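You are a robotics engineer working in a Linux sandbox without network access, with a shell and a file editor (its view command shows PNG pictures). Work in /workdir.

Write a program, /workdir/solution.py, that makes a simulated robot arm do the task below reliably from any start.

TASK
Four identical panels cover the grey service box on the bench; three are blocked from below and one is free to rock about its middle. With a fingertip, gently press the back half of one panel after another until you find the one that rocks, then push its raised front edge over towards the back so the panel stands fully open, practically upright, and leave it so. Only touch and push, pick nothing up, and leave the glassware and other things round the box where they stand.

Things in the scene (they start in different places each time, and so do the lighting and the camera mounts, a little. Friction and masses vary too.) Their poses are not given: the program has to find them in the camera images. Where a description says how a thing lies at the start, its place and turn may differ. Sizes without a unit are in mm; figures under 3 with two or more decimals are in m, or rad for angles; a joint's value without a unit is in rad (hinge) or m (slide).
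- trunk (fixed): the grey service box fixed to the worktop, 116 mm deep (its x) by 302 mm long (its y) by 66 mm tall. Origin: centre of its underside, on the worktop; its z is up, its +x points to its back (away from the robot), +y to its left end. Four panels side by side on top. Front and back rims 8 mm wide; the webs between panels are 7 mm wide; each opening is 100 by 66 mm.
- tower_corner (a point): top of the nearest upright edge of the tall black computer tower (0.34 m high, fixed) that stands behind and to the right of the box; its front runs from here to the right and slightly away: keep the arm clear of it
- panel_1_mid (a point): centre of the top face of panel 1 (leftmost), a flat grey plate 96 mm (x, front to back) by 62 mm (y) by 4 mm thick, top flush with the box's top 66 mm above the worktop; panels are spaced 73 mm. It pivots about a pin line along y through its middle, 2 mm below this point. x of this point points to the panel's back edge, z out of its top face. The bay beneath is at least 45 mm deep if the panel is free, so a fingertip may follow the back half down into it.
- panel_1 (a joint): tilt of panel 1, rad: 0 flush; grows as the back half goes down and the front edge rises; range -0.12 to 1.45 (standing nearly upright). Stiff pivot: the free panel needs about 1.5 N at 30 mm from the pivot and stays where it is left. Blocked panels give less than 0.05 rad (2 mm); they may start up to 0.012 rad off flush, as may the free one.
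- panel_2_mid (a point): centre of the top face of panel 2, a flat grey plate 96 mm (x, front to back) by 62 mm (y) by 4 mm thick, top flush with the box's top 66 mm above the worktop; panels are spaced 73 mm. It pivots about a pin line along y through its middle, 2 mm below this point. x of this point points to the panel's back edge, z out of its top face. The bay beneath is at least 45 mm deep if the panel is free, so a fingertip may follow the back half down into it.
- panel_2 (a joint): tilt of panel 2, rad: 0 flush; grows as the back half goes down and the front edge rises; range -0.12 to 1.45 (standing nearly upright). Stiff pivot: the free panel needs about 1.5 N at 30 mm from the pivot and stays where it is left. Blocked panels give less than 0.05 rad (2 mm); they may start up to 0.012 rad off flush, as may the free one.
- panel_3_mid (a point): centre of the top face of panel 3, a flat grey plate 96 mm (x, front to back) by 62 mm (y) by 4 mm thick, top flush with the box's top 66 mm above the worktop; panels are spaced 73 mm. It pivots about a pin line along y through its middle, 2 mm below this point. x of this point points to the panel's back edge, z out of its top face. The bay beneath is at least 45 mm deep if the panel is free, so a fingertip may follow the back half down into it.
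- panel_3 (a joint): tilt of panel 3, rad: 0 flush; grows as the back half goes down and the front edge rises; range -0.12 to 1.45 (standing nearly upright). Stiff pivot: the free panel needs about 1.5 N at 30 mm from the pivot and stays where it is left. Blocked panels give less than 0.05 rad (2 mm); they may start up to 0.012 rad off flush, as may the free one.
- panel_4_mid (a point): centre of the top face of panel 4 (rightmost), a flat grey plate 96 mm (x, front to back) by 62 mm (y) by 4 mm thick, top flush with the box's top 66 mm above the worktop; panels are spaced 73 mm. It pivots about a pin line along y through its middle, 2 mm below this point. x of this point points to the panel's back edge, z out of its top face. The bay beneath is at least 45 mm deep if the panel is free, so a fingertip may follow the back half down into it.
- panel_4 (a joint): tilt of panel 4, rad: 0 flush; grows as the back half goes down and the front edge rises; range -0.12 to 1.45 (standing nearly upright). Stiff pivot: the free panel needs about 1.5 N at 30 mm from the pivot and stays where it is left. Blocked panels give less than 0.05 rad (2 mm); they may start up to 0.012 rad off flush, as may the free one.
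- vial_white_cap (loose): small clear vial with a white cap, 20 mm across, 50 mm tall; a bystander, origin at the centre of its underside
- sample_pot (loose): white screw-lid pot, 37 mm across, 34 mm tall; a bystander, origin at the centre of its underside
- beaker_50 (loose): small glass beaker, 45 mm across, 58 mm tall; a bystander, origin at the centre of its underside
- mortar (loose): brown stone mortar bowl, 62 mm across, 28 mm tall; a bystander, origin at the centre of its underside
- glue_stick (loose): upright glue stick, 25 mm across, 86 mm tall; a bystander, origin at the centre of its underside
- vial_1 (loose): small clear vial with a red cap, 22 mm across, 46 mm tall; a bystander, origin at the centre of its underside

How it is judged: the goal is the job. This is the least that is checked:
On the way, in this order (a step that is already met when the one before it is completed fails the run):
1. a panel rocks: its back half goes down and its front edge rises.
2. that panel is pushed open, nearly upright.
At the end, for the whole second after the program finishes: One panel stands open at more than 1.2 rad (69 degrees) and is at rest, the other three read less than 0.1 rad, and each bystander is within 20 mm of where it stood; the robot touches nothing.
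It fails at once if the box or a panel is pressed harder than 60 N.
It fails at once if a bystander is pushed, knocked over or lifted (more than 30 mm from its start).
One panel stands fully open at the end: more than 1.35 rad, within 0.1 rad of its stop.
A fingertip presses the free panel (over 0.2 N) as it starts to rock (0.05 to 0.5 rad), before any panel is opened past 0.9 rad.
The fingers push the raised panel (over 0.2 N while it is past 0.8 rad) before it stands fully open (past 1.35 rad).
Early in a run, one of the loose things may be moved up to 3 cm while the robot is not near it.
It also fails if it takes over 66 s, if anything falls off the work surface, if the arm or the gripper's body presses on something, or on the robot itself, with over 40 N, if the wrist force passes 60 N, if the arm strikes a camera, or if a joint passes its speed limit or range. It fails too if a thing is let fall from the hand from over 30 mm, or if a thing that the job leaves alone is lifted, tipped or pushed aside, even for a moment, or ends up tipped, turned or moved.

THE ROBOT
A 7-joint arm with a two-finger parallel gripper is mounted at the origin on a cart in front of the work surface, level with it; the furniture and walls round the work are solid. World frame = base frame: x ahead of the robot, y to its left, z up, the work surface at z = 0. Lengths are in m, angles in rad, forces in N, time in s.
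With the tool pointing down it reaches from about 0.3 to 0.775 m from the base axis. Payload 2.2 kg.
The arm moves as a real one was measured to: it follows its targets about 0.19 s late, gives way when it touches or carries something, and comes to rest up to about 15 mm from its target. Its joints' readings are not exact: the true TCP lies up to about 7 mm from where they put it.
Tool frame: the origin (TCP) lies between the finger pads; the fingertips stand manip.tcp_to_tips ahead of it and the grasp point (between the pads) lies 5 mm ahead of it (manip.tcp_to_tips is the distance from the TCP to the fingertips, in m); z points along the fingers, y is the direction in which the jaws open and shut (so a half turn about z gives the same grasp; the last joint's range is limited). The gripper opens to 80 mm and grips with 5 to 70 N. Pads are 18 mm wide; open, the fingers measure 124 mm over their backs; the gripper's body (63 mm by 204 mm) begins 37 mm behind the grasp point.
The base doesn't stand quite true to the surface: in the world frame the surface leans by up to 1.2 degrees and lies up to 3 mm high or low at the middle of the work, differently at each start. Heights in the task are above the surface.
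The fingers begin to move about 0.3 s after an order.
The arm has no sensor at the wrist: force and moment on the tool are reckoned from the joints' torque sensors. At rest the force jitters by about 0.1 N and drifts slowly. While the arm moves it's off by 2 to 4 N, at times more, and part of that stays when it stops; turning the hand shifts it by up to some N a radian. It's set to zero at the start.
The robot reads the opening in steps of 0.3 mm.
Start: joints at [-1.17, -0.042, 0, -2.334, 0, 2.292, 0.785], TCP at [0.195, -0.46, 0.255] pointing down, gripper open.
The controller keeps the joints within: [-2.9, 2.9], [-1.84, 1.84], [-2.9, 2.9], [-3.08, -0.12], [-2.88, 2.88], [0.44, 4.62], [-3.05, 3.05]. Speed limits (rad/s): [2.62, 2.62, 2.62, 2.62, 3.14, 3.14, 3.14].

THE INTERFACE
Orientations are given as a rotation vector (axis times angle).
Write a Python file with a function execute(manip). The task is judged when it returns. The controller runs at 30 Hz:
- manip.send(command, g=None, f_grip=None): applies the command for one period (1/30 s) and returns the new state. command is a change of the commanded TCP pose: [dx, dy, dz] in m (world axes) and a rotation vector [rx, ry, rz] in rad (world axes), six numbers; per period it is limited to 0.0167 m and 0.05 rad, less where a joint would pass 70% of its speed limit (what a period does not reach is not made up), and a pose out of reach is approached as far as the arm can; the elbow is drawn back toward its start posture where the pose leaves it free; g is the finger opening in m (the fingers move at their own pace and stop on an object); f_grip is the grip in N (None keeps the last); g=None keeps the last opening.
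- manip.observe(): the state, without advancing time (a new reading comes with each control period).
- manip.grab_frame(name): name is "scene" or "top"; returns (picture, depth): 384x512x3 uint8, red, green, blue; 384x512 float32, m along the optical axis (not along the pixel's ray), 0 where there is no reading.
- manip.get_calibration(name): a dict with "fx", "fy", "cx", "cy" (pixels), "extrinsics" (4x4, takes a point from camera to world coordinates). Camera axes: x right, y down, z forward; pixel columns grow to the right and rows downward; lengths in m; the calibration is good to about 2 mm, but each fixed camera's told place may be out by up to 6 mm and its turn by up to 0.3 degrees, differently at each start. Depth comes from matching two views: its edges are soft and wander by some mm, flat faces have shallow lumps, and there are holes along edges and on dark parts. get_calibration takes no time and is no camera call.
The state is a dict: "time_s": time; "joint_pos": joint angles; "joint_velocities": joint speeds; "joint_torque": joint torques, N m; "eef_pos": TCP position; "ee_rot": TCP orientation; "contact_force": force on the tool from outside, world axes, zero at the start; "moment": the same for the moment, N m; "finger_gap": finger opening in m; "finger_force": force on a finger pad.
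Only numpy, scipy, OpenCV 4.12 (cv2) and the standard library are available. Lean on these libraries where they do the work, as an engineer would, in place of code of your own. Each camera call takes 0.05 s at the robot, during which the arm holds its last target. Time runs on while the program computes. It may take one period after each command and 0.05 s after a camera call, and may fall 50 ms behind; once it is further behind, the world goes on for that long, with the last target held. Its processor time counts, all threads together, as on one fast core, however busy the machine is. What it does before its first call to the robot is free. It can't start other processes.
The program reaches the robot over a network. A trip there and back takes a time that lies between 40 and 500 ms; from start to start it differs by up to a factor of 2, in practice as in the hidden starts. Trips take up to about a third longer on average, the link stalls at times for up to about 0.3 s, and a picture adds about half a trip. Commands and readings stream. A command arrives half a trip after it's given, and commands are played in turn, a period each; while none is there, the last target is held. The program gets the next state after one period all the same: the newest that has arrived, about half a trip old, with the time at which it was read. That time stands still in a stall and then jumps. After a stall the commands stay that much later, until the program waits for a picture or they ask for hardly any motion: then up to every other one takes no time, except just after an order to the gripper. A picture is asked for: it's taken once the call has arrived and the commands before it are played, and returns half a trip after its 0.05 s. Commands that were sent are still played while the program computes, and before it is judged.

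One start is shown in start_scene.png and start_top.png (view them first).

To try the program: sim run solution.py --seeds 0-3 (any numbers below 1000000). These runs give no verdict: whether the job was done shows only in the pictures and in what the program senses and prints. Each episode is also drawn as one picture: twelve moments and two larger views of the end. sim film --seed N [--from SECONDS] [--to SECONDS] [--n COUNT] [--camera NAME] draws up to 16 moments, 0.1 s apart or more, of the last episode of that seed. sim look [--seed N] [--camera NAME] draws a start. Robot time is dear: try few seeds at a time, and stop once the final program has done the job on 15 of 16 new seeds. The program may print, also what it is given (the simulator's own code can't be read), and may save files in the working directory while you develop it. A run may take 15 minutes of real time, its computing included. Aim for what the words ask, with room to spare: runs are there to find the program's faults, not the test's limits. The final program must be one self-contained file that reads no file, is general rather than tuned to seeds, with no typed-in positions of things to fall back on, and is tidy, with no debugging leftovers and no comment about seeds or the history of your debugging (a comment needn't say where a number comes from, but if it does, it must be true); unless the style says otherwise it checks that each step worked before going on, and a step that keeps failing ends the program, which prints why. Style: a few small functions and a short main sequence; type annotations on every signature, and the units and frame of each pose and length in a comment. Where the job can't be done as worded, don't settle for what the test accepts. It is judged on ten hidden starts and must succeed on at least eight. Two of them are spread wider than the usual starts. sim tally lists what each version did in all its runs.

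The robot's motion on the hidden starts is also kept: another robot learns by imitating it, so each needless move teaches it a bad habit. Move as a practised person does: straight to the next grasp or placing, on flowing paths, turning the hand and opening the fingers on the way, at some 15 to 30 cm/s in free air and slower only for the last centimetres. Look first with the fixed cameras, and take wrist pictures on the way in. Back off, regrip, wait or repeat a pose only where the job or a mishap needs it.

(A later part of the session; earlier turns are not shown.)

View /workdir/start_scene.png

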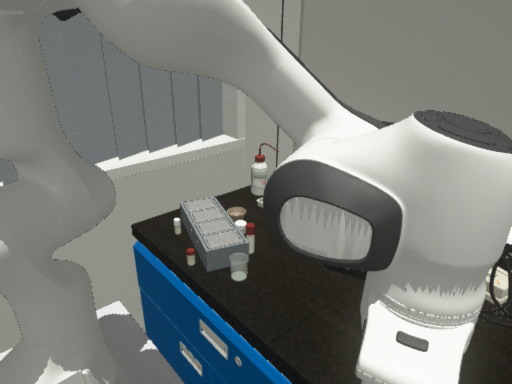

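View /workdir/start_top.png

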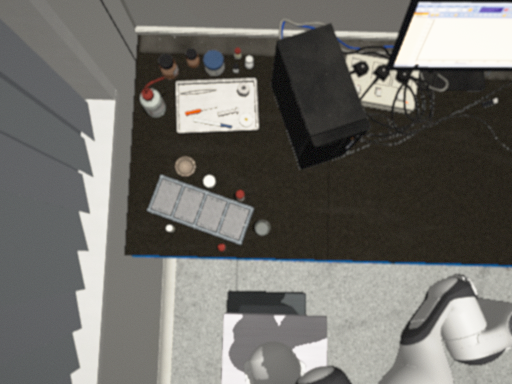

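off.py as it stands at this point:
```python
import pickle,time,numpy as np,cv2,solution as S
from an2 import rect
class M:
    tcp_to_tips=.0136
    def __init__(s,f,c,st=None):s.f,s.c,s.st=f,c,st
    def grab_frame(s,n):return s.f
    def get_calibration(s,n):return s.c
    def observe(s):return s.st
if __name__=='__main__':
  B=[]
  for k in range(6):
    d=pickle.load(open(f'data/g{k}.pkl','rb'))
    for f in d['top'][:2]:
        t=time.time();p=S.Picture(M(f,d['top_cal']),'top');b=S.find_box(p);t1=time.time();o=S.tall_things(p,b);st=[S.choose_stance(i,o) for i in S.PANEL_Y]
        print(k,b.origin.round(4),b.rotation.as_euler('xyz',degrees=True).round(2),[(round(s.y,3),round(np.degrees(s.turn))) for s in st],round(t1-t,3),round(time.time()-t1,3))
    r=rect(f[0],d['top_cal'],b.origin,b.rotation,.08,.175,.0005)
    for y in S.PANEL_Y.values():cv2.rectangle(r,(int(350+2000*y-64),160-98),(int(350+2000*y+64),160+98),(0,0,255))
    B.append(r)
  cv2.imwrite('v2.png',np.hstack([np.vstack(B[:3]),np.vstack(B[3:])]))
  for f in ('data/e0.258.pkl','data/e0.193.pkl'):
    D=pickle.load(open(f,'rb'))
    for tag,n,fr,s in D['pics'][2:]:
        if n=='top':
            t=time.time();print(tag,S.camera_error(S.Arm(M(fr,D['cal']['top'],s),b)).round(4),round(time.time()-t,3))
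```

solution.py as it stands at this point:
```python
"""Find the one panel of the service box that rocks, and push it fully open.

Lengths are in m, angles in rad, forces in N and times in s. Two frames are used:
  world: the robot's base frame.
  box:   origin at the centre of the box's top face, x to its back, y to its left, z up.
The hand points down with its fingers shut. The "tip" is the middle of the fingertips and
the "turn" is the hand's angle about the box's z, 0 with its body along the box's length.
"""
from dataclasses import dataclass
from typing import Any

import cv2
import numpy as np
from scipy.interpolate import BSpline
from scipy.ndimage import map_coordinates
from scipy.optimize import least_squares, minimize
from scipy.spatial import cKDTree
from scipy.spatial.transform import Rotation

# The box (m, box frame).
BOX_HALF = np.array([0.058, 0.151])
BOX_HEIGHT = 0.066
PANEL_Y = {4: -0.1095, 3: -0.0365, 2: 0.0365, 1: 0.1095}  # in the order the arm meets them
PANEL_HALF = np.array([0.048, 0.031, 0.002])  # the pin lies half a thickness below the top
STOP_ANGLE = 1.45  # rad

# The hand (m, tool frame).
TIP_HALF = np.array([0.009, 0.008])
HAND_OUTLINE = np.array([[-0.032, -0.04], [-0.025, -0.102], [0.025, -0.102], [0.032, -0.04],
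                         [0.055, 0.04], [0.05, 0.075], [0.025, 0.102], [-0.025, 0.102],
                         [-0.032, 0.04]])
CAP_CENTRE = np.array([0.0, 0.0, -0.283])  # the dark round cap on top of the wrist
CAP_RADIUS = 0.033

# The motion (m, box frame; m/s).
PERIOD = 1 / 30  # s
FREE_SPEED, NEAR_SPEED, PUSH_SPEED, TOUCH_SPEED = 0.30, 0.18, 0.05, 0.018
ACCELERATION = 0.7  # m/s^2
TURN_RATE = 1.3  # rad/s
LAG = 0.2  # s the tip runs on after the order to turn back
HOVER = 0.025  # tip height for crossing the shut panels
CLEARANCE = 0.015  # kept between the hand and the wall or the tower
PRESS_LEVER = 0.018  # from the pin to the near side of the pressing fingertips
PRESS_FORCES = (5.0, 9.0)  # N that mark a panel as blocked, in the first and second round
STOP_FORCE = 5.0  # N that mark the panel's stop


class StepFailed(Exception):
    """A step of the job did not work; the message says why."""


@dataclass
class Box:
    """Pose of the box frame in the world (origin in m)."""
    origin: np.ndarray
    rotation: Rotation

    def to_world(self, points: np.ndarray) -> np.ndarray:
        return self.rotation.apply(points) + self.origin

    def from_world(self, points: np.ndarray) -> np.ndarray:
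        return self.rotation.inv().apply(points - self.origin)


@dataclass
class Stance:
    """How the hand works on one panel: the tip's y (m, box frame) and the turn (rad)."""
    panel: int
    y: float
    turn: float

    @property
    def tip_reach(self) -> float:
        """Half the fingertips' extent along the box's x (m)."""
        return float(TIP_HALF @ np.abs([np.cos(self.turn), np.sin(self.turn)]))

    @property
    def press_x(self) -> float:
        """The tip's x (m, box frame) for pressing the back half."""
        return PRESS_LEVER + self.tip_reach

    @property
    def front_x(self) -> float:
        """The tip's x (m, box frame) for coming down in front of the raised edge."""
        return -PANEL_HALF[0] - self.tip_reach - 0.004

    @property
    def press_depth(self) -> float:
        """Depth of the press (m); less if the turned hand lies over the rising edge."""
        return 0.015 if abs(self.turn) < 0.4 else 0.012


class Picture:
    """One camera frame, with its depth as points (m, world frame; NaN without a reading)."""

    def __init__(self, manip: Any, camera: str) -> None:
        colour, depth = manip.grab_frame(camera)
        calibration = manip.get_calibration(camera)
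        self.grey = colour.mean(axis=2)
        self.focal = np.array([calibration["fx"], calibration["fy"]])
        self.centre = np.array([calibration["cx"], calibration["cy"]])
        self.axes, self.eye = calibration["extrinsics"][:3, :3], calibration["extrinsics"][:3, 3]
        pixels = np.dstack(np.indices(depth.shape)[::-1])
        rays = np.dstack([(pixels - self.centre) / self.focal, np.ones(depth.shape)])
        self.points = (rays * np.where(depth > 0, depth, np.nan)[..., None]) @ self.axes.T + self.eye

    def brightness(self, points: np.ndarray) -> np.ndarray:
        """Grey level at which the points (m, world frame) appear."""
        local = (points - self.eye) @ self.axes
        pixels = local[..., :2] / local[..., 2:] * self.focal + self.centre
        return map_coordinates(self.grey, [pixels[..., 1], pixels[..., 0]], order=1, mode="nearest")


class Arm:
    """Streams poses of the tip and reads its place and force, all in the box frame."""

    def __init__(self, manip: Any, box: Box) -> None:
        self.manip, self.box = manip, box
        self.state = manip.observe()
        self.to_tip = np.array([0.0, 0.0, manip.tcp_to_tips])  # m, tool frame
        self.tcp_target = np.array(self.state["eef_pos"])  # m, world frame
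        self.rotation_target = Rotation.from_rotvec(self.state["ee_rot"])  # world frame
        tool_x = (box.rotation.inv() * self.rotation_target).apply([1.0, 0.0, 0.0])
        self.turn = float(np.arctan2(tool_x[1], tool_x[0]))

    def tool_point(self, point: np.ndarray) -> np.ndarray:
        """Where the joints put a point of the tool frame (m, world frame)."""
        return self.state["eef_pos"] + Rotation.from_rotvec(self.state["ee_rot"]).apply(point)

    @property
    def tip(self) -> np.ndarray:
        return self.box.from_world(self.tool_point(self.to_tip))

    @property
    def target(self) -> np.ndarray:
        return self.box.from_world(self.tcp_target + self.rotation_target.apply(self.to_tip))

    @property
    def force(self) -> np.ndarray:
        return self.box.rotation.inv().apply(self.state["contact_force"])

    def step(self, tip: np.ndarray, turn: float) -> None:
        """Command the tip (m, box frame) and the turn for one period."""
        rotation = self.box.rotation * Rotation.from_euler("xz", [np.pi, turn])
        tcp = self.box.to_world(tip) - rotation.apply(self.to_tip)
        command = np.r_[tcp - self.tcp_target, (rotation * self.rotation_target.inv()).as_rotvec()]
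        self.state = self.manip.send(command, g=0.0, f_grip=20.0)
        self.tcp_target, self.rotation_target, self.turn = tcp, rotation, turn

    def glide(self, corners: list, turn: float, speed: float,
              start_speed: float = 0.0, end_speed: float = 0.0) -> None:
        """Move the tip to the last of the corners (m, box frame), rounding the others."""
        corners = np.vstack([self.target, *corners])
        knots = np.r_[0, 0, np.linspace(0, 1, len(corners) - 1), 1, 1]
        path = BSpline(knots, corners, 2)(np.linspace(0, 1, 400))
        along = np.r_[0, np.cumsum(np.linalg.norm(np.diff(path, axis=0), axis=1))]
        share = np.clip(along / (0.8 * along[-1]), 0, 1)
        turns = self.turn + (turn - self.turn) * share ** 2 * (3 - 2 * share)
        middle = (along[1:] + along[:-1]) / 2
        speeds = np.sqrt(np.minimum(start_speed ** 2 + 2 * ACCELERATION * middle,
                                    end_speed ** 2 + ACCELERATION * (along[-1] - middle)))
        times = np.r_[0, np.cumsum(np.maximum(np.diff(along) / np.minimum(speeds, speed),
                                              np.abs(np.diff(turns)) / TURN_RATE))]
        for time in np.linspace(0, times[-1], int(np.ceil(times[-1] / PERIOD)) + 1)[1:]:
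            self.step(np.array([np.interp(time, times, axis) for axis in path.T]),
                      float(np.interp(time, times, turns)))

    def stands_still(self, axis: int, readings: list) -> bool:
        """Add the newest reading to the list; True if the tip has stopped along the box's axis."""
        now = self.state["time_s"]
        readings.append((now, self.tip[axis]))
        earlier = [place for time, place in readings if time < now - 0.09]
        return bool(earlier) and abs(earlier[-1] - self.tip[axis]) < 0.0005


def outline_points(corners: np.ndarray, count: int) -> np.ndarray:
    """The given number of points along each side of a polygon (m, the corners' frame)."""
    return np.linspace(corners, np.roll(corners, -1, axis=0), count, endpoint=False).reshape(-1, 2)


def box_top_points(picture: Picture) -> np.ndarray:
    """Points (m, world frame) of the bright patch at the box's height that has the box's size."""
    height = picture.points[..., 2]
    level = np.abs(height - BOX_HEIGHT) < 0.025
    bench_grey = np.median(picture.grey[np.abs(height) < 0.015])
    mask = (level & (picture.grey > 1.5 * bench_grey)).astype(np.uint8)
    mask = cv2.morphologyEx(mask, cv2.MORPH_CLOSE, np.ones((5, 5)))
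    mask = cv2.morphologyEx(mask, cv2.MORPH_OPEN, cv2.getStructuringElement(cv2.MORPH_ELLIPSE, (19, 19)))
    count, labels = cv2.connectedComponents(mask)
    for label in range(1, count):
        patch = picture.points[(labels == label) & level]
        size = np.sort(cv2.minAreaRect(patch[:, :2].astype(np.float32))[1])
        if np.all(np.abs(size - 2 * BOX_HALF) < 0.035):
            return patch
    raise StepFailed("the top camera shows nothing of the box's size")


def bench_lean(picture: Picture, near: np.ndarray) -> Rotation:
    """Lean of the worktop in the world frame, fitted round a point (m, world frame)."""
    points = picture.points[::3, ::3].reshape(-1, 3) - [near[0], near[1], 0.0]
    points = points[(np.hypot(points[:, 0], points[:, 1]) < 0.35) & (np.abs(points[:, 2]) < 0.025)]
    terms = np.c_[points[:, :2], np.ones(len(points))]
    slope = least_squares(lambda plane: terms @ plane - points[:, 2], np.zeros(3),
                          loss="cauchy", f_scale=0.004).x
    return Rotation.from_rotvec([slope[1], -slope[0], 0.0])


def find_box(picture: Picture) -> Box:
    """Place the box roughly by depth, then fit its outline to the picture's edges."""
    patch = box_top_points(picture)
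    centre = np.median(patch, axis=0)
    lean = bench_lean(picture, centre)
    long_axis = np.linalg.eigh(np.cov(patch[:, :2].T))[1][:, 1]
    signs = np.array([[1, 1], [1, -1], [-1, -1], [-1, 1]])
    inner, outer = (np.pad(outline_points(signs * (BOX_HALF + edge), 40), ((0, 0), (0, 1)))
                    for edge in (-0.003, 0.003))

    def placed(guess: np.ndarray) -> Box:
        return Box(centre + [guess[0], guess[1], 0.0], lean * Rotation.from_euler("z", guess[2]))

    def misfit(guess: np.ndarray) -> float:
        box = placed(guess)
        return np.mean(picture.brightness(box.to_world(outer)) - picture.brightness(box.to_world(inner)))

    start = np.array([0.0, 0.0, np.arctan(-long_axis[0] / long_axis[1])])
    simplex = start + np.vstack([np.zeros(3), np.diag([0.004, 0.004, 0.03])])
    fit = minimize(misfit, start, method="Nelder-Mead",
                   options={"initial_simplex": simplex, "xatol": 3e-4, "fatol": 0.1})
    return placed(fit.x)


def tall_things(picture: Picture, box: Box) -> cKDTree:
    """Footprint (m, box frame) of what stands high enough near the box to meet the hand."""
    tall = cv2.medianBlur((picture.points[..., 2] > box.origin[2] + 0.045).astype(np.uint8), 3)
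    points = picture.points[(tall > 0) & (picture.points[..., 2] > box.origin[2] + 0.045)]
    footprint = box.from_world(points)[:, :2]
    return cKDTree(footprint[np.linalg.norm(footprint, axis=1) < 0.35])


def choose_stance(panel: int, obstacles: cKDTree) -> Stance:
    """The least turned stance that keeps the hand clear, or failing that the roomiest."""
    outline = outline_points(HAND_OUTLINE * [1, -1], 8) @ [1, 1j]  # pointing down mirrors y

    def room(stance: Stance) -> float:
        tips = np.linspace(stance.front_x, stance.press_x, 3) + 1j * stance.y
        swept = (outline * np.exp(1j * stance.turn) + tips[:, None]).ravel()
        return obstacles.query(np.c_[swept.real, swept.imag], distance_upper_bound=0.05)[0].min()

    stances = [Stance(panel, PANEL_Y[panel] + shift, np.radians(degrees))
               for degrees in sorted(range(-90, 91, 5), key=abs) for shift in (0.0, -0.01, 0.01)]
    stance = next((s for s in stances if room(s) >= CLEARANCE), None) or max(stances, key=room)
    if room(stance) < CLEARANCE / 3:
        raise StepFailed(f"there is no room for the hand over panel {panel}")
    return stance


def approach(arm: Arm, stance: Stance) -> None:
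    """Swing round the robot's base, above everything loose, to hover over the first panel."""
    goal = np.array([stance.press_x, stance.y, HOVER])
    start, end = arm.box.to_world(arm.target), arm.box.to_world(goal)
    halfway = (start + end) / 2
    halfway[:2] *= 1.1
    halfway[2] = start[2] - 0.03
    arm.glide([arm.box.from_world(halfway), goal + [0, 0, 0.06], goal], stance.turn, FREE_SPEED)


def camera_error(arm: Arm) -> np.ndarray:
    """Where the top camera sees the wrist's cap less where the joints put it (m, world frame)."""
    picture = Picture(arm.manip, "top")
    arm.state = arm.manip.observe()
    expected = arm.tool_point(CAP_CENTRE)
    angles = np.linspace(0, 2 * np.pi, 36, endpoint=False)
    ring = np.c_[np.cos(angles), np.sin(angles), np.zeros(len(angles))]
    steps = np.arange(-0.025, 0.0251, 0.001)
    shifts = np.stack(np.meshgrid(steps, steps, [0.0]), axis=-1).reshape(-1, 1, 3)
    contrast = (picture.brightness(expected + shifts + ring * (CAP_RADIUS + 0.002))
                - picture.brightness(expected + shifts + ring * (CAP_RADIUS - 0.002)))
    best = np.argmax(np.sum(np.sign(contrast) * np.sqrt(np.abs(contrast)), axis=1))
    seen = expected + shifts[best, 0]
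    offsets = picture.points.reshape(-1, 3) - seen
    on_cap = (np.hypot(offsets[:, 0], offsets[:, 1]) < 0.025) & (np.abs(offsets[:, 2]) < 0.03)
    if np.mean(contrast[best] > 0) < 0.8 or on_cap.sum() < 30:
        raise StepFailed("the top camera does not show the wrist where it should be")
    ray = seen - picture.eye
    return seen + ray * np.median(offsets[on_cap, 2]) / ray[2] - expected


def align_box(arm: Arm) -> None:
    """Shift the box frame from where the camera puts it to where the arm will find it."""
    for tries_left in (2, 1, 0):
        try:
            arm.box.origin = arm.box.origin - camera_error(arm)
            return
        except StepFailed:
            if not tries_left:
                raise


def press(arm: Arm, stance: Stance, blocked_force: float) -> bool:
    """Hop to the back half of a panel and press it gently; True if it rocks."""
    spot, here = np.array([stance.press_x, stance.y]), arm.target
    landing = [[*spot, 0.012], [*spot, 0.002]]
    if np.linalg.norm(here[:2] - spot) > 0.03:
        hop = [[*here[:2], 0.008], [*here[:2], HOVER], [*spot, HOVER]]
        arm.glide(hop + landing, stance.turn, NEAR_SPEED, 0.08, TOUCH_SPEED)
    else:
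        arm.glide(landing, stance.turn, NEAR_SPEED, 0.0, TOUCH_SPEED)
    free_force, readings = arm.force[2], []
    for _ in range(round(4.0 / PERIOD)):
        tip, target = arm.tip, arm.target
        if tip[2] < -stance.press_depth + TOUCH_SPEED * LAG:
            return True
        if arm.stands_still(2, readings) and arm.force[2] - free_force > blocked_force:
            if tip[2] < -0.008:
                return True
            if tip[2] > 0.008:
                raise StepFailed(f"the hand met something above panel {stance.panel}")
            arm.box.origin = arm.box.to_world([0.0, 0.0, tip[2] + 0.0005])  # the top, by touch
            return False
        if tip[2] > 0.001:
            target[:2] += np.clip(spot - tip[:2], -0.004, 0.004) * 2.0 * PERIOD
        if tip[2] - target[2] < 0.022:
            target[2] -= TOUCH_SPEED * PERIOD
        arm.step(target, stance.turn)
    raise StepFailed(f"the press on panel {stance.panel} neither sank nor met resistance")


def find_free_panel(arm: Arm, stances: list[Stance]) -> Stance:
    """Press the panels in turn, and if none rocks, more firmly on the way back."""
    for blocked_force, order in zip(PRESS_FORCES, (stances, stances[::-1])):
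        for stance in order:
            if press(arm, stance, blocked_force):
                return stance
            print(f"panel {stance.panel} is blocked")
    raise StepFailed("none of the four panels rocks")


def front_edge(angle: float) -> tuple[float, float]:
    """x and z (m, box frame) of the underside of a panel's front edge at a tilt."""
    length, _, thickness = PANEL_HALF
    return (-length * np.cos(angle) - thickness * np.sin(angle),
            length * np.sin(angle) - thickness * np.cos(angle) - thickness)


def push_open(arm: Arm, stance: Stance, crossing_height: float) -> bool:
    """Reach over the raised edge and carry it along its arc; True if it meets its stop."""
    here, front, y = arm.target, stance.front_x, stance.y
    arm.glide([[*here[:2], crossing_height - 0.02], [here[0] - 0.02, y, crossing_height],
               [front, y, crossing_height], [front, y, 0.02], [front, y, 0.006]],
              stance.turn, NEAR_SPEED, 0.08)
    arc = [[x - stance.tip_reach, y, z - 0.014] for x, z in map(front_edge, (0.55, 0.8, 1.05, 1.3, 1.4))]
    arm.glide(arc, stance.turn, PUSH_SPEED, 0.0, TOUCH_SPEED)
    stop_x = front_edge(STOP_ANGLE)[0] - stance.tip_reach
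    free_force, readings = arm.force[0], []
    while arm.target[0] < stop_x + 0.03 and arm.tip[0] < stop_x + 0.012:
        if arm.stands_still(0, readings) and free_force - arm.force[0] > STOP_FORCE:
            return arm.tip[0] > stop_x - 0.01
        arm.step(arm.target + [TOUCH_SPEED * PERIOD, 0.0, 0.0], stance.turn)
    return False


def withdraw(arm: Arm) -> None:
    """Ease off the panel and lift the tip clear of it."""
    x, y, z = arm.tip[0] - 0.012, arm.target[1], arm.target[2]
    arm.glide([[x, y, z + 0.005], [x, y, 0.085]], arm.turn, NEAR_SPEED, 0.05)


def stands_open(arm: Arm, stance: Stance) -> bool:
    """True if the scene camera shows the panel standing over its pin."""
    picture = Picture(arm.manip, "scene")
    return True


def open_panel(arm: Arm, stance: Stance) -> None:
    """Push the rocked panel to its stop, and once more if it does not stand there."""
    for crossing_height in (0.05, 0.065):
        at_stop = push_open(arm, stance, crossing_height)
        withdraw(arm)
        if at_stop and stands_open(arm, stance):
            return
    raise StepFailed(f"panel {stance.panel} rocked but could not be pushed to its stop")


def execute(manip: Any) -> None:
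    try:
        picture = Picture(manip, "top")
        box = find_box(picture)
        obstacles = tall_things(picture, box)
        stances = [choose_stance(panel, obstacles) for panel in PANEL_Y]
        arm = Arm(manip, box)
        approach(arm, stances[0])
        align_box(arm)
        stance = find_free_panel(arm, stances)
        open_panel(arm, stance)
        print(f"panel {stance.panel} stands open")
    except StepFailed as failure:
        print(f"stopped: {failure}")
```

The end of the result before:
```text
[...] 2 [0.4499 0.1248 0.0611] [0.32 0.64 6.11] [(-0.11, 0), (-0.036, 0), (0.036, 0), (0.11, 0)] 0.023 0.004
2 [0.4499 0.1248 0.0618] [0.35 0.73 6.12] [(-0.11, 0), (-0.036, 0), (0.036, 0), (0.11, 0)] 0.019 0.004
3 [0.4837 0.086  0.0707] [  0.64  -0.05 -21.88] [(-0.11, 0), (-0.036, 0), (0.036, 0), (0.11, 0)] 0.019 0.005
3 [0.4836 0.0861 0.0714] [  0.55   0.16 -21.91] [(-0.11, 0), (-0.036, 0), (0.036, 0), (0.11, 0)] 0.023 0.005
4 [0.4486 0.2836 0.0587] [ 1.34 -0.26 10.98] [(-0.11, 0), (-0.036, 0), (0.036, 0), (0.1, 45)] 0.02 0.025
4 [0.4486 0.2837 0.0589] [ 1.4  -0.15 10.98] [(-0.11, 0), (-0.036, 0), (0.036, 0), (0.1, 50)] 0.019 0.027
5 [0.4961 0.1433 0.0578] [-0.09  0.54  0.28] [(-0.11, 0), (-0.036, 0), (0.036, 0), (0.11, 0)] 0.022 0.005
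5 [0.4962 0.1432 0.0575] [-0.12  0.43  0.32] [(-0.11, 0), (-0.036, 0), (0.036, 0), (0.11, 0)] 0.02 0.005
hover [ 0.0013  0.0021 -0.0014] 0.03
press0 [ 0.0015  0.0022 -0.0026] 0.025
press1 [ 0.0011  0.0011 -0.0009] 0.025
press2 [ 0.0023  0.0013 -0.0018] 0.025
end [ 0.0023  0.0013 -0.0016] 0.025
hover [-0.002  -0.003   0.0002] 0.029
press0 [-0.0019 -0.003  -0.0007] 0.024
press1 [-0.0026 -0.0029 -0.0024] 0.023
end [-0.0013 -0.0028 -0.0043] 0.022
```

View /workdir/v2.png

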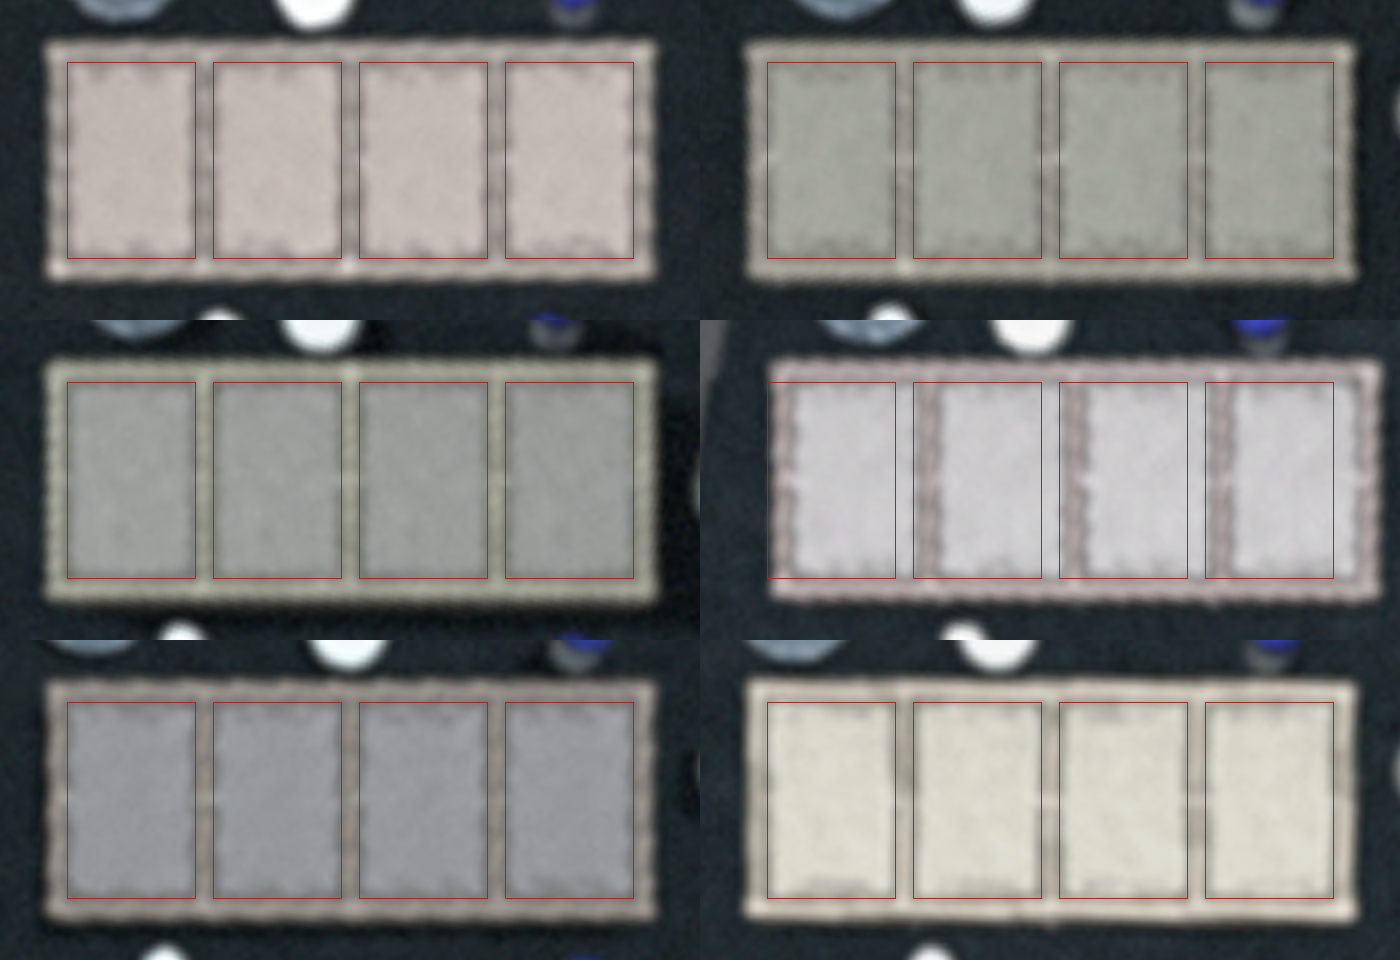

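```bash
cd /workdir; python3 - <<'E'
s=open('solution.py').read()
a=s.index("    signs = np.array([[1, 1]");b=s.index("def tall_things")
s=s[:a]+'''    guess = np.array([0.0, 0.0, np.arctan(-long_axis[0] / long_axis[1])])  # x, y shift and yaw

    def placed(pose: np.ndarray) -> Box:
        return Box(centre + [pose[0], pose[1], 0.0], lean * Rotation.from_euler("z", pose[2]))

    def misfit(pose: np.ndarray, outer: np.ndarray, inner: np.ndarray) -> float:
        box = placed(pose)
        return np.mean(picture.brightness(box.to_world(outer)) - picture.brightness(box.to_world(inner)))

    for margins in (np.arange(0.002, 0.02, 0.003), np.array([0.003])):
        simplex = guess + np.vstack([np.zeros(3), np.diag([0.003, 0.003, 0.02])])
        guess = minimize(misfit, guess, (box_rims(margins), box_rims(-margins)), "Nelder-Mead",
                         options={"initial_simplex": simplex, "xatol": 3e-4, "fatol": 0.1}).x
    return placed(guess)


'''+s[b:]
s=s.replace('''def box_top_points''','''def box_rims(margins: np.ndarray) -> np.ndarray:
    """Points (m, box frame) round the box's top, at each of the margins (m) outside its edge."""
    signs = np.array([[1, 1], [1, -1], [-1, -1], [-1, 1]])
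    points = np.vstack([outline_points(signs * (BOX_HALF + margin), 30) for margin in margins])
    return np.c_[points, np.zeros(len(points))]


def box_top_points''')
open('solution.py','w').write(s)
E
python3 off.py | head -12
cat > tail.py <<'E'


# ---- development logging ----
import pickle as _pk
_exec=execute
def _wrap(name):
    f=globals()[name]
    def g(*a,**k):
        _D['ev'].append((name,len(_D['log'])))
        arm=a[0]
        if isinstance(arm,Arm):_D['arm']=arm
        n0=len(_D['log'])
        r=f(*a,**k)
        if name=='camera_error':
            print('  camerr',(r*1e3).round(1),'t',round(arm.state['time_s'],2),'box',arm.box.origin.round(3),arm.box.rotation.as_euler('xyz',degrees=True).round(1))
        if name in('press','push_open'):
            print(' ',name,a[1].panel,round(np.degrees(a[1].turn)),r,'t',round(arm.state['time_s'],1),'tip',((arm.tip-[0,PANEL_Y[a[1].panel],0])*1e3).round(1),'F',arm.force.round(1),'top',round(arm.box.origin[2]*1e3,1))
        return r
    globals()[name]=g
for _n in('approach','camera_error','press','push_open','withdraw'):_wrap(_n)
class _M:
    def __init__(s,m):s.m=m;s.tcp_to_tips=m.tcp_to_tips
    def observe(s):return s.m.observe()
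    def get_calibration(s,n):return s.m.get_calibration(n)
    def grab_frame(s,n):
        f=s.m.grab_frame(n);_D['pics'].append((n,f,s.m.get_calibration(n),s.m.observe()));return f
    def send(s,c,**k):
        st=s.m.send(c,**k);a=_D['arm'];_D['log'].append((st,a.tip,a.target,a.force,a.box.origin.copy()));return st
def execute(manip):
    global _D
    _D={'log':[],'pics':[],'ev':[]}
    try:_exec(_M(manip))
    finally:
        a=_D.pop('arm',None)
        if a:
            _D['box']=(a.box.origin,a.box.rotation.as_rotvec())
            fn=f'data/r{a.box.origin[0]*1e3:.0f}_{a.box.origin[1]*1e3:.0f}.pkl';print(' ',fn)
            _pk.dump(_D,open(fn,'wb'))
E
cat > lg.py <<'E'
import pickle,sys,numpy as np
D=pickle.load(open(sys.argv[1],'rb'));ev={i:n for n,i in D['ev']}
np.set_printoptions(suppress=True,formatter={'float':lambda x:f'{x:7.1f}'})
t0=float(sys.argv[2]) if len(sys.argv)>2 else 2.8
for i,(s,tip,tg,F,o) in enumerate(D['log']):
    if s['time_s']<t0:continue
    if i in ev:print(ev[i])
    if i%3==0:print(f"{s['time_s']:5.2f}",tg*1e3,tip*1e3,F)
E
cat solution.py tail.py > dev.py; sim run dev.py --seeds 2-3
```

```text
0 [0.4607 0.1883 0.0619] [ 0.17 -1.2  -8.28] [(-0.11, 0), (-0.036, 0), (0.036, 0), (0.11, 0)] 0.037 0.008
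0 [0.4607 0.1882 0.0627] [ 0.19 -1.35 -8.29] [(-0.11, 0), (-0.036, 0), (0.036, 0), (0.11, 0)] 0.029 0.007
1 [0.4744 0.2545 0.0643] [ 0.86 -0.96 15.75] [(-0.11, 0), (-0.036, 0), (0.036, 0), (0.1, -5)] 0.03 0.01
1 [0.4744 0.2545 0.0641] [ 0.78 -1.08 15.75] [(-0.11, 0), (-0.036, 0), (0.036, 0), (0.1, 0)] 0.025 0.009
2 [0.4499 0.125  0.0611] [0.32 0.64 6.05] [(-0.11, 0), (-0.036, 0), (0.036, 0), (0.11, 0)] 0.03 0.005
2 [0.4498 0.1248 0.0618] [0.35 0.73 6.05] [(-0.11, 0), (-0.036, 0), (0.036, 0), (0.11, 0)] 0.027 0.005
3 [0.4836 0.0861 0.0707] [  0.64  -0.05 -21.89] [(-0.11, 0), (-0.036, 0), (0.036, 0), (0.11, 0)] 0.028 0.005
3 [0.4836 0.0861 0.0714] [  0.55   0.16 -21.93] [(-0.11, 0), (-0.036, 0), (0.036, 0), (0.11, 0)] 0.026 0.006
4 [0.451  0.2713 0.0587] [ 1.34 -0.26 10.92] [(-0.11, 0), (-0.036, 0), (0.036, 0), (0.1, 35)] 0.031 0.022
4 [0.4509 0.2713 0.0589] [ 1.4  -0.15 10.95] [(-0.11, 0), (-0.036, 0), (0.036, 0), (0.1, 35)] 0.033 0.016
5 [0.4961 0.1432 0.0578] [-0.09  0.54  0.26] [(-0.11, 0), (-0.036, 0), (0.036, 0), (0.11, 0)] 0.029 0.005
5 [0.4962 0.1432 0.0575] [-0.12  0.43  0.25] [(-0.11, 0), (-0.036, 0), (0.036, 0), (0.11, 0)] 0.031 0.006
seed 2: ran (15.38 s, 0.06 s of it while the program computed)
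  peaks (forces smoothed over 0.04 s; joint_speed as a share of its limit): {'wrist_N': 15.23, 'joint_speed': 0.23}
  printed:
      camerr [0.4 1.8 3.3] t 3.56 box [0.474 0.254 0.064] [ 0.9 -1.  15.7]
      press 4 0 False t 4.3 tip [23.3 -1.1 -0.5] F [-3.7  1.6  9.1] top 69.5
    panel 4 is blocked
      press 3 0 False t 6.2 tip [22.2 -2.8 -0.5] F [-2.7  0.9  7.3] top 69.5
    panel 3 is blocked
      press 2 0 True t 8.9 tip [ 27.7  -0.7 -12. ] F [-0.1  0.2  2.7] top 69.5
      push_open 2 0 True t 13.0 tip [-16.6  -3.1  33.9] F [-11.9  -0.4   4.5] top 69.5
    panel 2 stands open
      data/r474_252.pkl
seed 3: ran (5.41 s, 0.06 s of it while the program computed)
  peaks (forces smoothed over 0.04 s; joint_speed as a share of its limit): {'wrist_N': 20.16, 'joint_speed': 0.25}
  printed:
      camerr [-4.  -2.8  7.3] t 3.17 box [0.461 0.188 0.062] [ 0.2 -1.2 -8.3]
    stopped: the hand met something above panel 4
      data/r465_191.pkl
seed 2 drawn, picture: /workdir/pics/film_10_2.png
seed 3 drawn, picture: /workdir/pics/film_10_3.png
2 run
```

```bash
cd /workdir; python3 lg.py data/r474_252.pkl 2.6; python3 lg.py data/r465_191.pkl 2.6; python3 -c "
import pickle
for f in ('r474_252','r465_191'):
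  D=pickle.load(open(f'data/{f}.pkl','rb'))
  i=D['ev'][1][1]
  for l in D['log'][i-3:i+4]:print(l[0]['time_s'],l[0]['eef_pos'])
  print(D['pics'][1][3]['time_s'],D['pics'][1][3]['eef_pos'])
"
```

View /workdir/pics/film_10_2.png

```text
 2.62 [  -22.9  -174.1    96.0] [  -80.8  -238.0   126.2] [   -0.8     1.0    -0.4]
 2.73 [   -8.1  -154.8    86.0] [  -63.9  -216.4   120.3] [   -0.9     0.4     1.3]
 2.83 [    4.3  -138.8    75.4] [  -45.8  -192.5   112.8] [    0.2     0.9     0.8]
 2.91 [   14.0  -126.3    64.1] [  -29.7  -170.8   104.5] [   -0.8     1.5    -0.7]
 3.02 [   20.8  -117.5    52.6] [  -16.4  -152.3    95.8] [    0.1     1.1    -0.7]
 3.12 [   24.8  -112.4    41.8] [   -3.2  -134.6    84.1] [   -0.1     0.9     0.3]
 3.23 [   26.5  -110.1    33.1] [    5.7  -123.7    73.2] [    0.5     1.0     1.3]
 3.33 [   27.0  -109.6    27.4] [   12.3  -116.3    61.7] [    0.2     0.9     0.8]
press
 3.61 [   27.9  -107.8    28.2] [   21.6  -107.8    35.4] [    0.4     0.7     0.8]
 3.71 [   27.7  -108.2    24.6] [   22.5  -108.2    30.5] [    0.3     0.5     1.2]
 3.82 [   27.3  -109.0    15.2] [   23.2  -108.4    29.8] [   -0.1     0.9     1.6]
 3.92 [   27.1  -109.4     7.3] [   23.8  -109.1    29.6] [   -0.0     1.2     2.3]
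 4.02 [   27.0  -109.5     2.8] [   24.1  -109.7    27.6] [   -0.1     1.2     2.5]
 4.12 [   27.4  -109.4     1.4] [   23.8  -110.4    20.8] [    1.2     0.6     1.9]
 4.20 [   28.1  -109.2    -0.4] [   22.7  -110.6    12.5] [   -0.0     0.6     1.7]
 4.32 [   28.9  -109.0    -2.2] [   22.6  -110.6     8.0] [   -0.0     1.3     5.2]
press
 4.42 [   29.4  -108.9    -8.9] [   23.2  -110.5    -0.6] [   -4.9     0.9    11.2]
 4.52 [   29.4  -108.9     4.8] [   23.2  -110.5    -0.6] [   -5.2     1.5    12.7]
 4.61 [   29.3  -105.2    21.0] [   23.4  -110.5    -0.5] [   -3.6     1.7     8.6]
 4.71 [   28.7   -87.8    24.5] [   25.1  -110.4     0.5] [    0.3     1.0     1.2]
 4.73 [   28.1   -69.9    25.0] [   27.5  -110.1     2.5] [    1.0     1.0     0.3]
 4.91 [   27.5   -52.8    24.3] [   27.5  -110.1     2.5] [    1.0     1.0     0.3]
 5.01 [   27.1   -39.3    21.6] [   34.0   -92.3    18.1] [    0.3     0.9     0.1]
 5.10 [   27.0   -36.5    12.5] [   34.2   -81.6    21.4] [    0.8     0.4    -0.4]
 5.20 [   27.0   -36.5     5.5] [   33.9   -73.8    22.0] [    0.5    -0.3     0.6]
 5.32 [   27.0   -36.5     2.0] [   32.3   -56.4    21.7] [   -0.4     0.6     0.2]
 5.42 [   26.2   -35.7     0.2] [   30.4   -42.5    21.0] [   -0.8     2.2     0.6]
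 5.51 [   25.6   -35.2    -1.6] [   27.9   -35.3    17.6] [   -0.5     2.6     1.1]
 5.60 [   25.6   -35.5    -3.4] [   25.2   -35.0    12.0] [   -0.7     2.9     1.3]
 5.72 [   26.1   -35.7    -5.2] [   23.3   -37.5     7.0] [   -0.2     1.6     0.9]
 5.82 [   26.9   -35.4    -7.0] [   22.6   -39.1     3.9] [   -0.1     1.3     1.4]
 5.92 [   27.7   -34.8    -8.8] [   22.2   -39.5     1.7] [   -0.3     1.6     1.8]
 6.02 [   28.2   -34.4   -10.6] [   22.0   -39.3     0.3] [   -0.5     1.0     3.3]
 6.11 [   28.2   -34.4   -12.4] [   22.1   -39.3    -0.2] [   -1.6     1.3     3.7]
 6.20 [   28.2   -34.4   -14.2] [   22.1   -39.3    -0.4] [   -1.6     1.3     4.4]
press
 6.31 [   28.2   -34.4    -8.2] [   22.2   -39.3    -0.6] [   -5.1     0.2    10.1]
 6.42 [   28.2   -34.4     7.1] [   22.2   -39.3    -0.6] [   -6.6    -0.1    13.0]
 6.50 [   28.1   -29.1    21.8] [   22.2   -39.3    -0.7] [   -7.3    -0.2    14.1]
 6.62 [   27.8   -12.0    24.6] [   22.2   -39.2    -0.6] [   -6.5    -0.4    11.8]
 6.71 [   27.5     5.4    25.0] [   23.2   -38.7     0.2] [   -0.8     1.2     0.4]
 6.81 [   27.2    21.8    24.2] [   26.5   -37.2     3.2] [    0.4     0.6    -1.3]
 6.91 [   27.0    34.6    21.2] [   31.3   -31.2    11.6] [    1.1    -0.0    -0.1]
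 6.99 [   27.0    36.5    12.0] [   32.6   -22.5    16.7] [    0.2     0.4     0.3]
 7.12 [   27.0    36.5     5.4] [   32.3    -2.4    21.5] [   -0.4    -0.0    -0.4]
 7.21 [   27.0    36.5     2.0] [   30.5    14.8    22.9] [   -0.1     1.3     0.4]
 7.32 [   26.5    37.3     0.8] [   27.3    31.4    22.8] [   -1.1     2.3     1.5]
 7.42 [   26.7    37.7    -0.4] [   24.2    38.0    18.9] [   -0.3     3.3     0.7]
 7.51 [   27.4    37.3    -2.2] [   22.5    37.1    12.3] [   -0.7     3.1     0.0]
 7.61 [   28.2    37.4    -4.0] [   22.2    34.3     7.4] [   -0.7     2.2     0.3]
 7.71 [   29.0    38.0    -5.8] [   22.6    32.6     4.3] [   -0.7     2.0    -0.1]
 7.80 [   29.8    38.8    -7.6] [   23.2    32.3     2.6] [   -1.0     1.9     0.0]
 7.91 [   30.5    39.5    -9.4] [   23.6    32.7     1.8] [   -0.9     1.9     0.0]
 8.02 [   31.1    40.3   -11.2] [   24.2    33.2     0.6] [   -0.9     1.2     0.3]
 8.11 [   31.1    40.3   -13.0] [   24.6    33.5    -0.5] [   -2.0     0.8     2.7]
 8.22 [   31.1    40.3   -14.8] [   24.9    33.6    -1.1] [   -2.2     0.4     2.8]
 8.31 [   31.1    40.3   -16.6] [   25.4    33.9    -1.8] [   -2.2     0.3     3.1]
 8.41 [   31.1    40.3   -18.4] [   25.8    34.2    -2.6] [   -2.2     0.5     3.3]
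 8.52 [   31.1    40.3   -20.2] [   26.2    34.5    -4.2] [   -1.4     0.0     3.5]
 8.61 [   31.1    40.3   -22.0] [   26.4    34.7    -5.7] [   -1.6     0.1     3.1]
 8.71 [   31.1    40.3   -23.8] [   26.7    34.9    -7.3] [   -1.2     0.3     3.5]
 8.81 [   31.1    40.3   -25.6] [   27.0    35.2    -8.8] [   -1.4    -0.1     3.0]
 8.91 [   31.1    40.3   -27.4] [   27.4    35.5   -10.7] [   -0.3     0.0     3.2]
push_open
 9.01 [   31.1    40.3   -25.6] [   27.8    35.8   -12.6] [    0.1     0.2     3.1]
 9.12 [   30.9    40.2   -12.1] [   28.1    36.1   -14.5] [    0.1     0.7     2.9]
 9.22 [   30.0    40.1     5.5] [   28.4    36.4   -16.4] [   -0.1     0.2     2.8]
 9.31 [   27.8    39.6    23.0] [   28.6    36.5   -17.9] [    0.1     0.3     2.3]
 9.41 [   21.7    38.5    39.4] [   29.3    36.8   -18.1] [   -0.8     0.6    -0.2]
 9.51 [    6.2    37.0    47.1] [   31.0    37.6   -15.8] [   -0.8     0.5    -1.5]
 9.62 [  -11.3    36.6    49.6] [   34.3    38.6    -6.3] [   -1.5     0.8    -1.6]
 9.62 [  -29.0    36.5    50.0] [   35.2    38.8    -0.7] [   -0.8     1.5    -1.3]
 9.81 [  -46.5    36.5    48.0] [   35.2    39.1    26.1] [    1.1     1.7    -0.2]
 9.91 [  -60.1    36.5    39.4] [   25.0    38.7    39.5] [    1.6     1.6    -0.8]
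10.02 [  -61.0    36.5    26.2] [    9.1    38.0    44.2] [    1.4     0.1    -0.1]
10.10 [  -61.0    36.5    16.2] [  -13.0    37.3    45.0] [    1.0     1.6    -0.6]
10.21 [  -61.0    36.5     9.6] [  -31.9    37.0    42.6] [   -0.0     0.9     0.1]
10.31 [  -61.0    36.5     6.4] [  -45.9    36.5    37.1] [   -0.2     1.5    -0.3]
10.41 [  -59.1    36.5     6.3] [  -55.9    35.6    28.1] [   -0.2     1.7     0.1]
10.52 [  -54.4    36.5     7.5] [  -59.9    34.6    20.8] [   -0.6     1.2    -0.5]
10.62 [  -50.0    36.5     9.8] [  -60.8    33.9    15.2] [   -0.3     1.0    -0.1]
10.71 [  -46.6    36.5    13.3] [  -61.4    33.2    10.4] [    0.4     1.7    -0.1]
10.81 [  -43.3    36.5    17.1] [  -61.2    32.6     8.8] [    0.2     1.5    -0.0]
10.92 [  -39.7    36.5    20.5] [  -58.1    32.4     9.7] [   -1.0     1.1    -1.0]
11.01 [  -35.8    36.5    23.4] [  -53.1    32.8    12.3] [   -0.3     0.3    -0.7]
11.12 [  -31.5    36.5    26.0] [  -47.6    33.3    15.5] [   -0.3     0.4    -0.6]
11.22 [  -27.1    36.5    28.1] [  -45.1    33.5    17.2] [   -4.6     0.3     2.3]
11.31 [  -22.5    36.5    29.9] [  -44.1    33.5    18.3] [   -5.9     0.5     3.8]
11.40 [  -19.1    36.5    31.0] [  -42.0    33.4    20.4] [   -6.6    -0.3     3.9]
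11.51 [  -17.3    36.5    31.0] [  -38.0    33.4    23.6] [   -5.6    -0.6     3.5]
11.61 [  -15.5    36.5    31.0] [  -32.0    33.4    27.8] [   -1.9     1.0    -2.2]
11.72 [  -13.7    36.5    31.0] [  -26.7    33.5    31.0] [   -1.7     0.6    -1.5]
11.82 [  -11.9    36.5    31.0] [  -23.1    33.6    32.5] [   -1.0     0.6    -0.6]
11.91 [  -10.1    36.5    31.0] [  -20.4    33.6    33.0] [   -1.3     0.5     0.9]
12.02 [   -8.3    36.5    31.0] [  -18.5    33.6    33.4] [   -1.4     0.5     0.9]
12.12 [   -6.5    36.5    31.0] [  -16.8    33.6    33.6] [   -3.6     0.2     2.2]
12.21 [   -4.7    36.5    31.0] [  -16.8    33.6    33.7] [   -3.5     0.3     1.4]
12.30 [   -2.9    36.5    31.0] [  -16.8    33.5    33.7] [   -4.6     0.0     1.9]
12.41 [   -1.1    36.5    31.0] [  -16.7    33.5    33.7] [   -5.6    -0.1     2.5]
12.52 [    0.7    36.5    31.0] [  -16.7    33.5    33.7] [   -6.6    -0.0     2.7]
12.62 [    2.5    36.5    31.0] [  -16.7    33.5    33.8] [   -7.6    -0.3     2.9]
12.72 [    4.3    36.5    31.0] [  -16.6    33.5    33.8] [   -8.8    -0.3     3.5]
12.81 [    6.1    36.5    31.0] [  -16.6    33.4    33.8] [   -9.5    -0.2     3.7]
12.91 [    7.9    36.5    31.0] [  -16.6    33.4    33.9] [  -10.8    -0.5     4.1]
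withdraw
13.01 [    9.7    36.5    31.0] [  -16.6    33.4    33.9] [  -11.9    -0.4     4.5]
13.11 [    1.5    36.5    32.7] [  -16.5    33.4    33.9] [  -12.6    -0.8     4.9]
13.21 [  -11.8    36.5    39.4] [  -16.5    33.4    34.0] [  -13.8    -0.8     5.2]
13.31 [  -22.2    36.5    52.3] [  -16.5    33.4    34.0] [  -14.7    -0.6     5.7]
13.41 [  -26.6    36.5    65.0] [  -16.6    33.4    34.0] [  -13.5    -1.2     5.1]
13.50 [  -28.1    36.5    74.8] [  -16.8    33.4    34.0] [   -8.5    -1.3     3.3]
13.61 [  -28.5    36.5    81.4] [  -17.1    33.7    35.3] [   -1.7    -0.0    -2.2]
13.71 [  -28.6    36.5    84.7] [  -16.8    34.9    41.1] [    0.0     0.9    -2.8]
 2.61 [   25.6  -116.3    49.4] [   10.6  -159.4    92.9] [   -1.8    -0.3    -1.0]
 2.72 [   26.6  -111.6    38.8] [   13.8  -142.3    83.0] [   -2.6    -1.1    -1.6]
 2.82 [   26.9  -109.9    30.9] [   16.8  -126.8    70.2] [   -0.8    -1.3    -0.5]
 2.92 [   27.0  -109.5    26.2] [   19.0  -118.0    57.8] [   -0.8    -1.2    -0.0]
press
 3.24 [   23.7  -112.8    31.9] [   18.8  -115.5    36.4] [   -0.6    -1.1    -1.0]
 3.33 [   24.6  -111.9    26.0] [   19.4  -115.4    34.2] [   -1.0    -1.4    -0.9]
 3.43 [   26.1  -110.4    15.4] [   20.2  -115.1    34.0] [   -1.4    -1.5    -0.9]
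 3.53 [   26.8  -109.7     7.4] [   20.9  -115.1    33.9] [   -1.4    -1.6    -0.2]
 3.63 [   27.0  -109.5     2.8] [   21.9  -114.7    30.5] [   -1.7    -1.1    -0.1]
 3.73 [   27.5  -109.0     2.0] [   22.2  -113.7    23.5] [   -2.5    -1.6    -1.0]
 3.83 [   28.3  -108.2     0.2] [   22.2  -112.8    15.9] [   -1.7    -0.6    -0.9]
 3.93 [   29.1  -107.6    -1.6] [   22.5  -112.2     8.9] [  -24.5    -2.9    48.5]
3.325 [0.51884771 0.1479131  0.13181205]
3.3583 [0.51992302 0.14968872 0.12780566]
3.3667 [0.52016445 0.15007515 0.12682402]
3.6083 [0.52414436 0.1537631  0.10602828]
3.6417 [0.52442798 0.15374195 0.10475855]
3.675 [0.52469086 0.15372583 0.1039012 ]
3.7083 [0.52493574 0.15372687 0.10340802]
3.5583 [0.52363232 0.15376177 0.10873971]
2.8917 [0.46102727 0.06885981 0.13333278]
2.925 [0.46196263 0.0706107  0.12928523]
2.95 [0.46258056 0.07162911 0.12632944]
3.2083 [0.46589145 0.07407429 0.10469627]
3.2417 [0.46613159 0.0740779  0.10357626]
3.2667 [0.46631394 0.07409008 0.10298871]
3.3 [0.46655243 0.07412941 0.10248863]
3.1667 [0.46557852 0.07411575 0.10668432]
```

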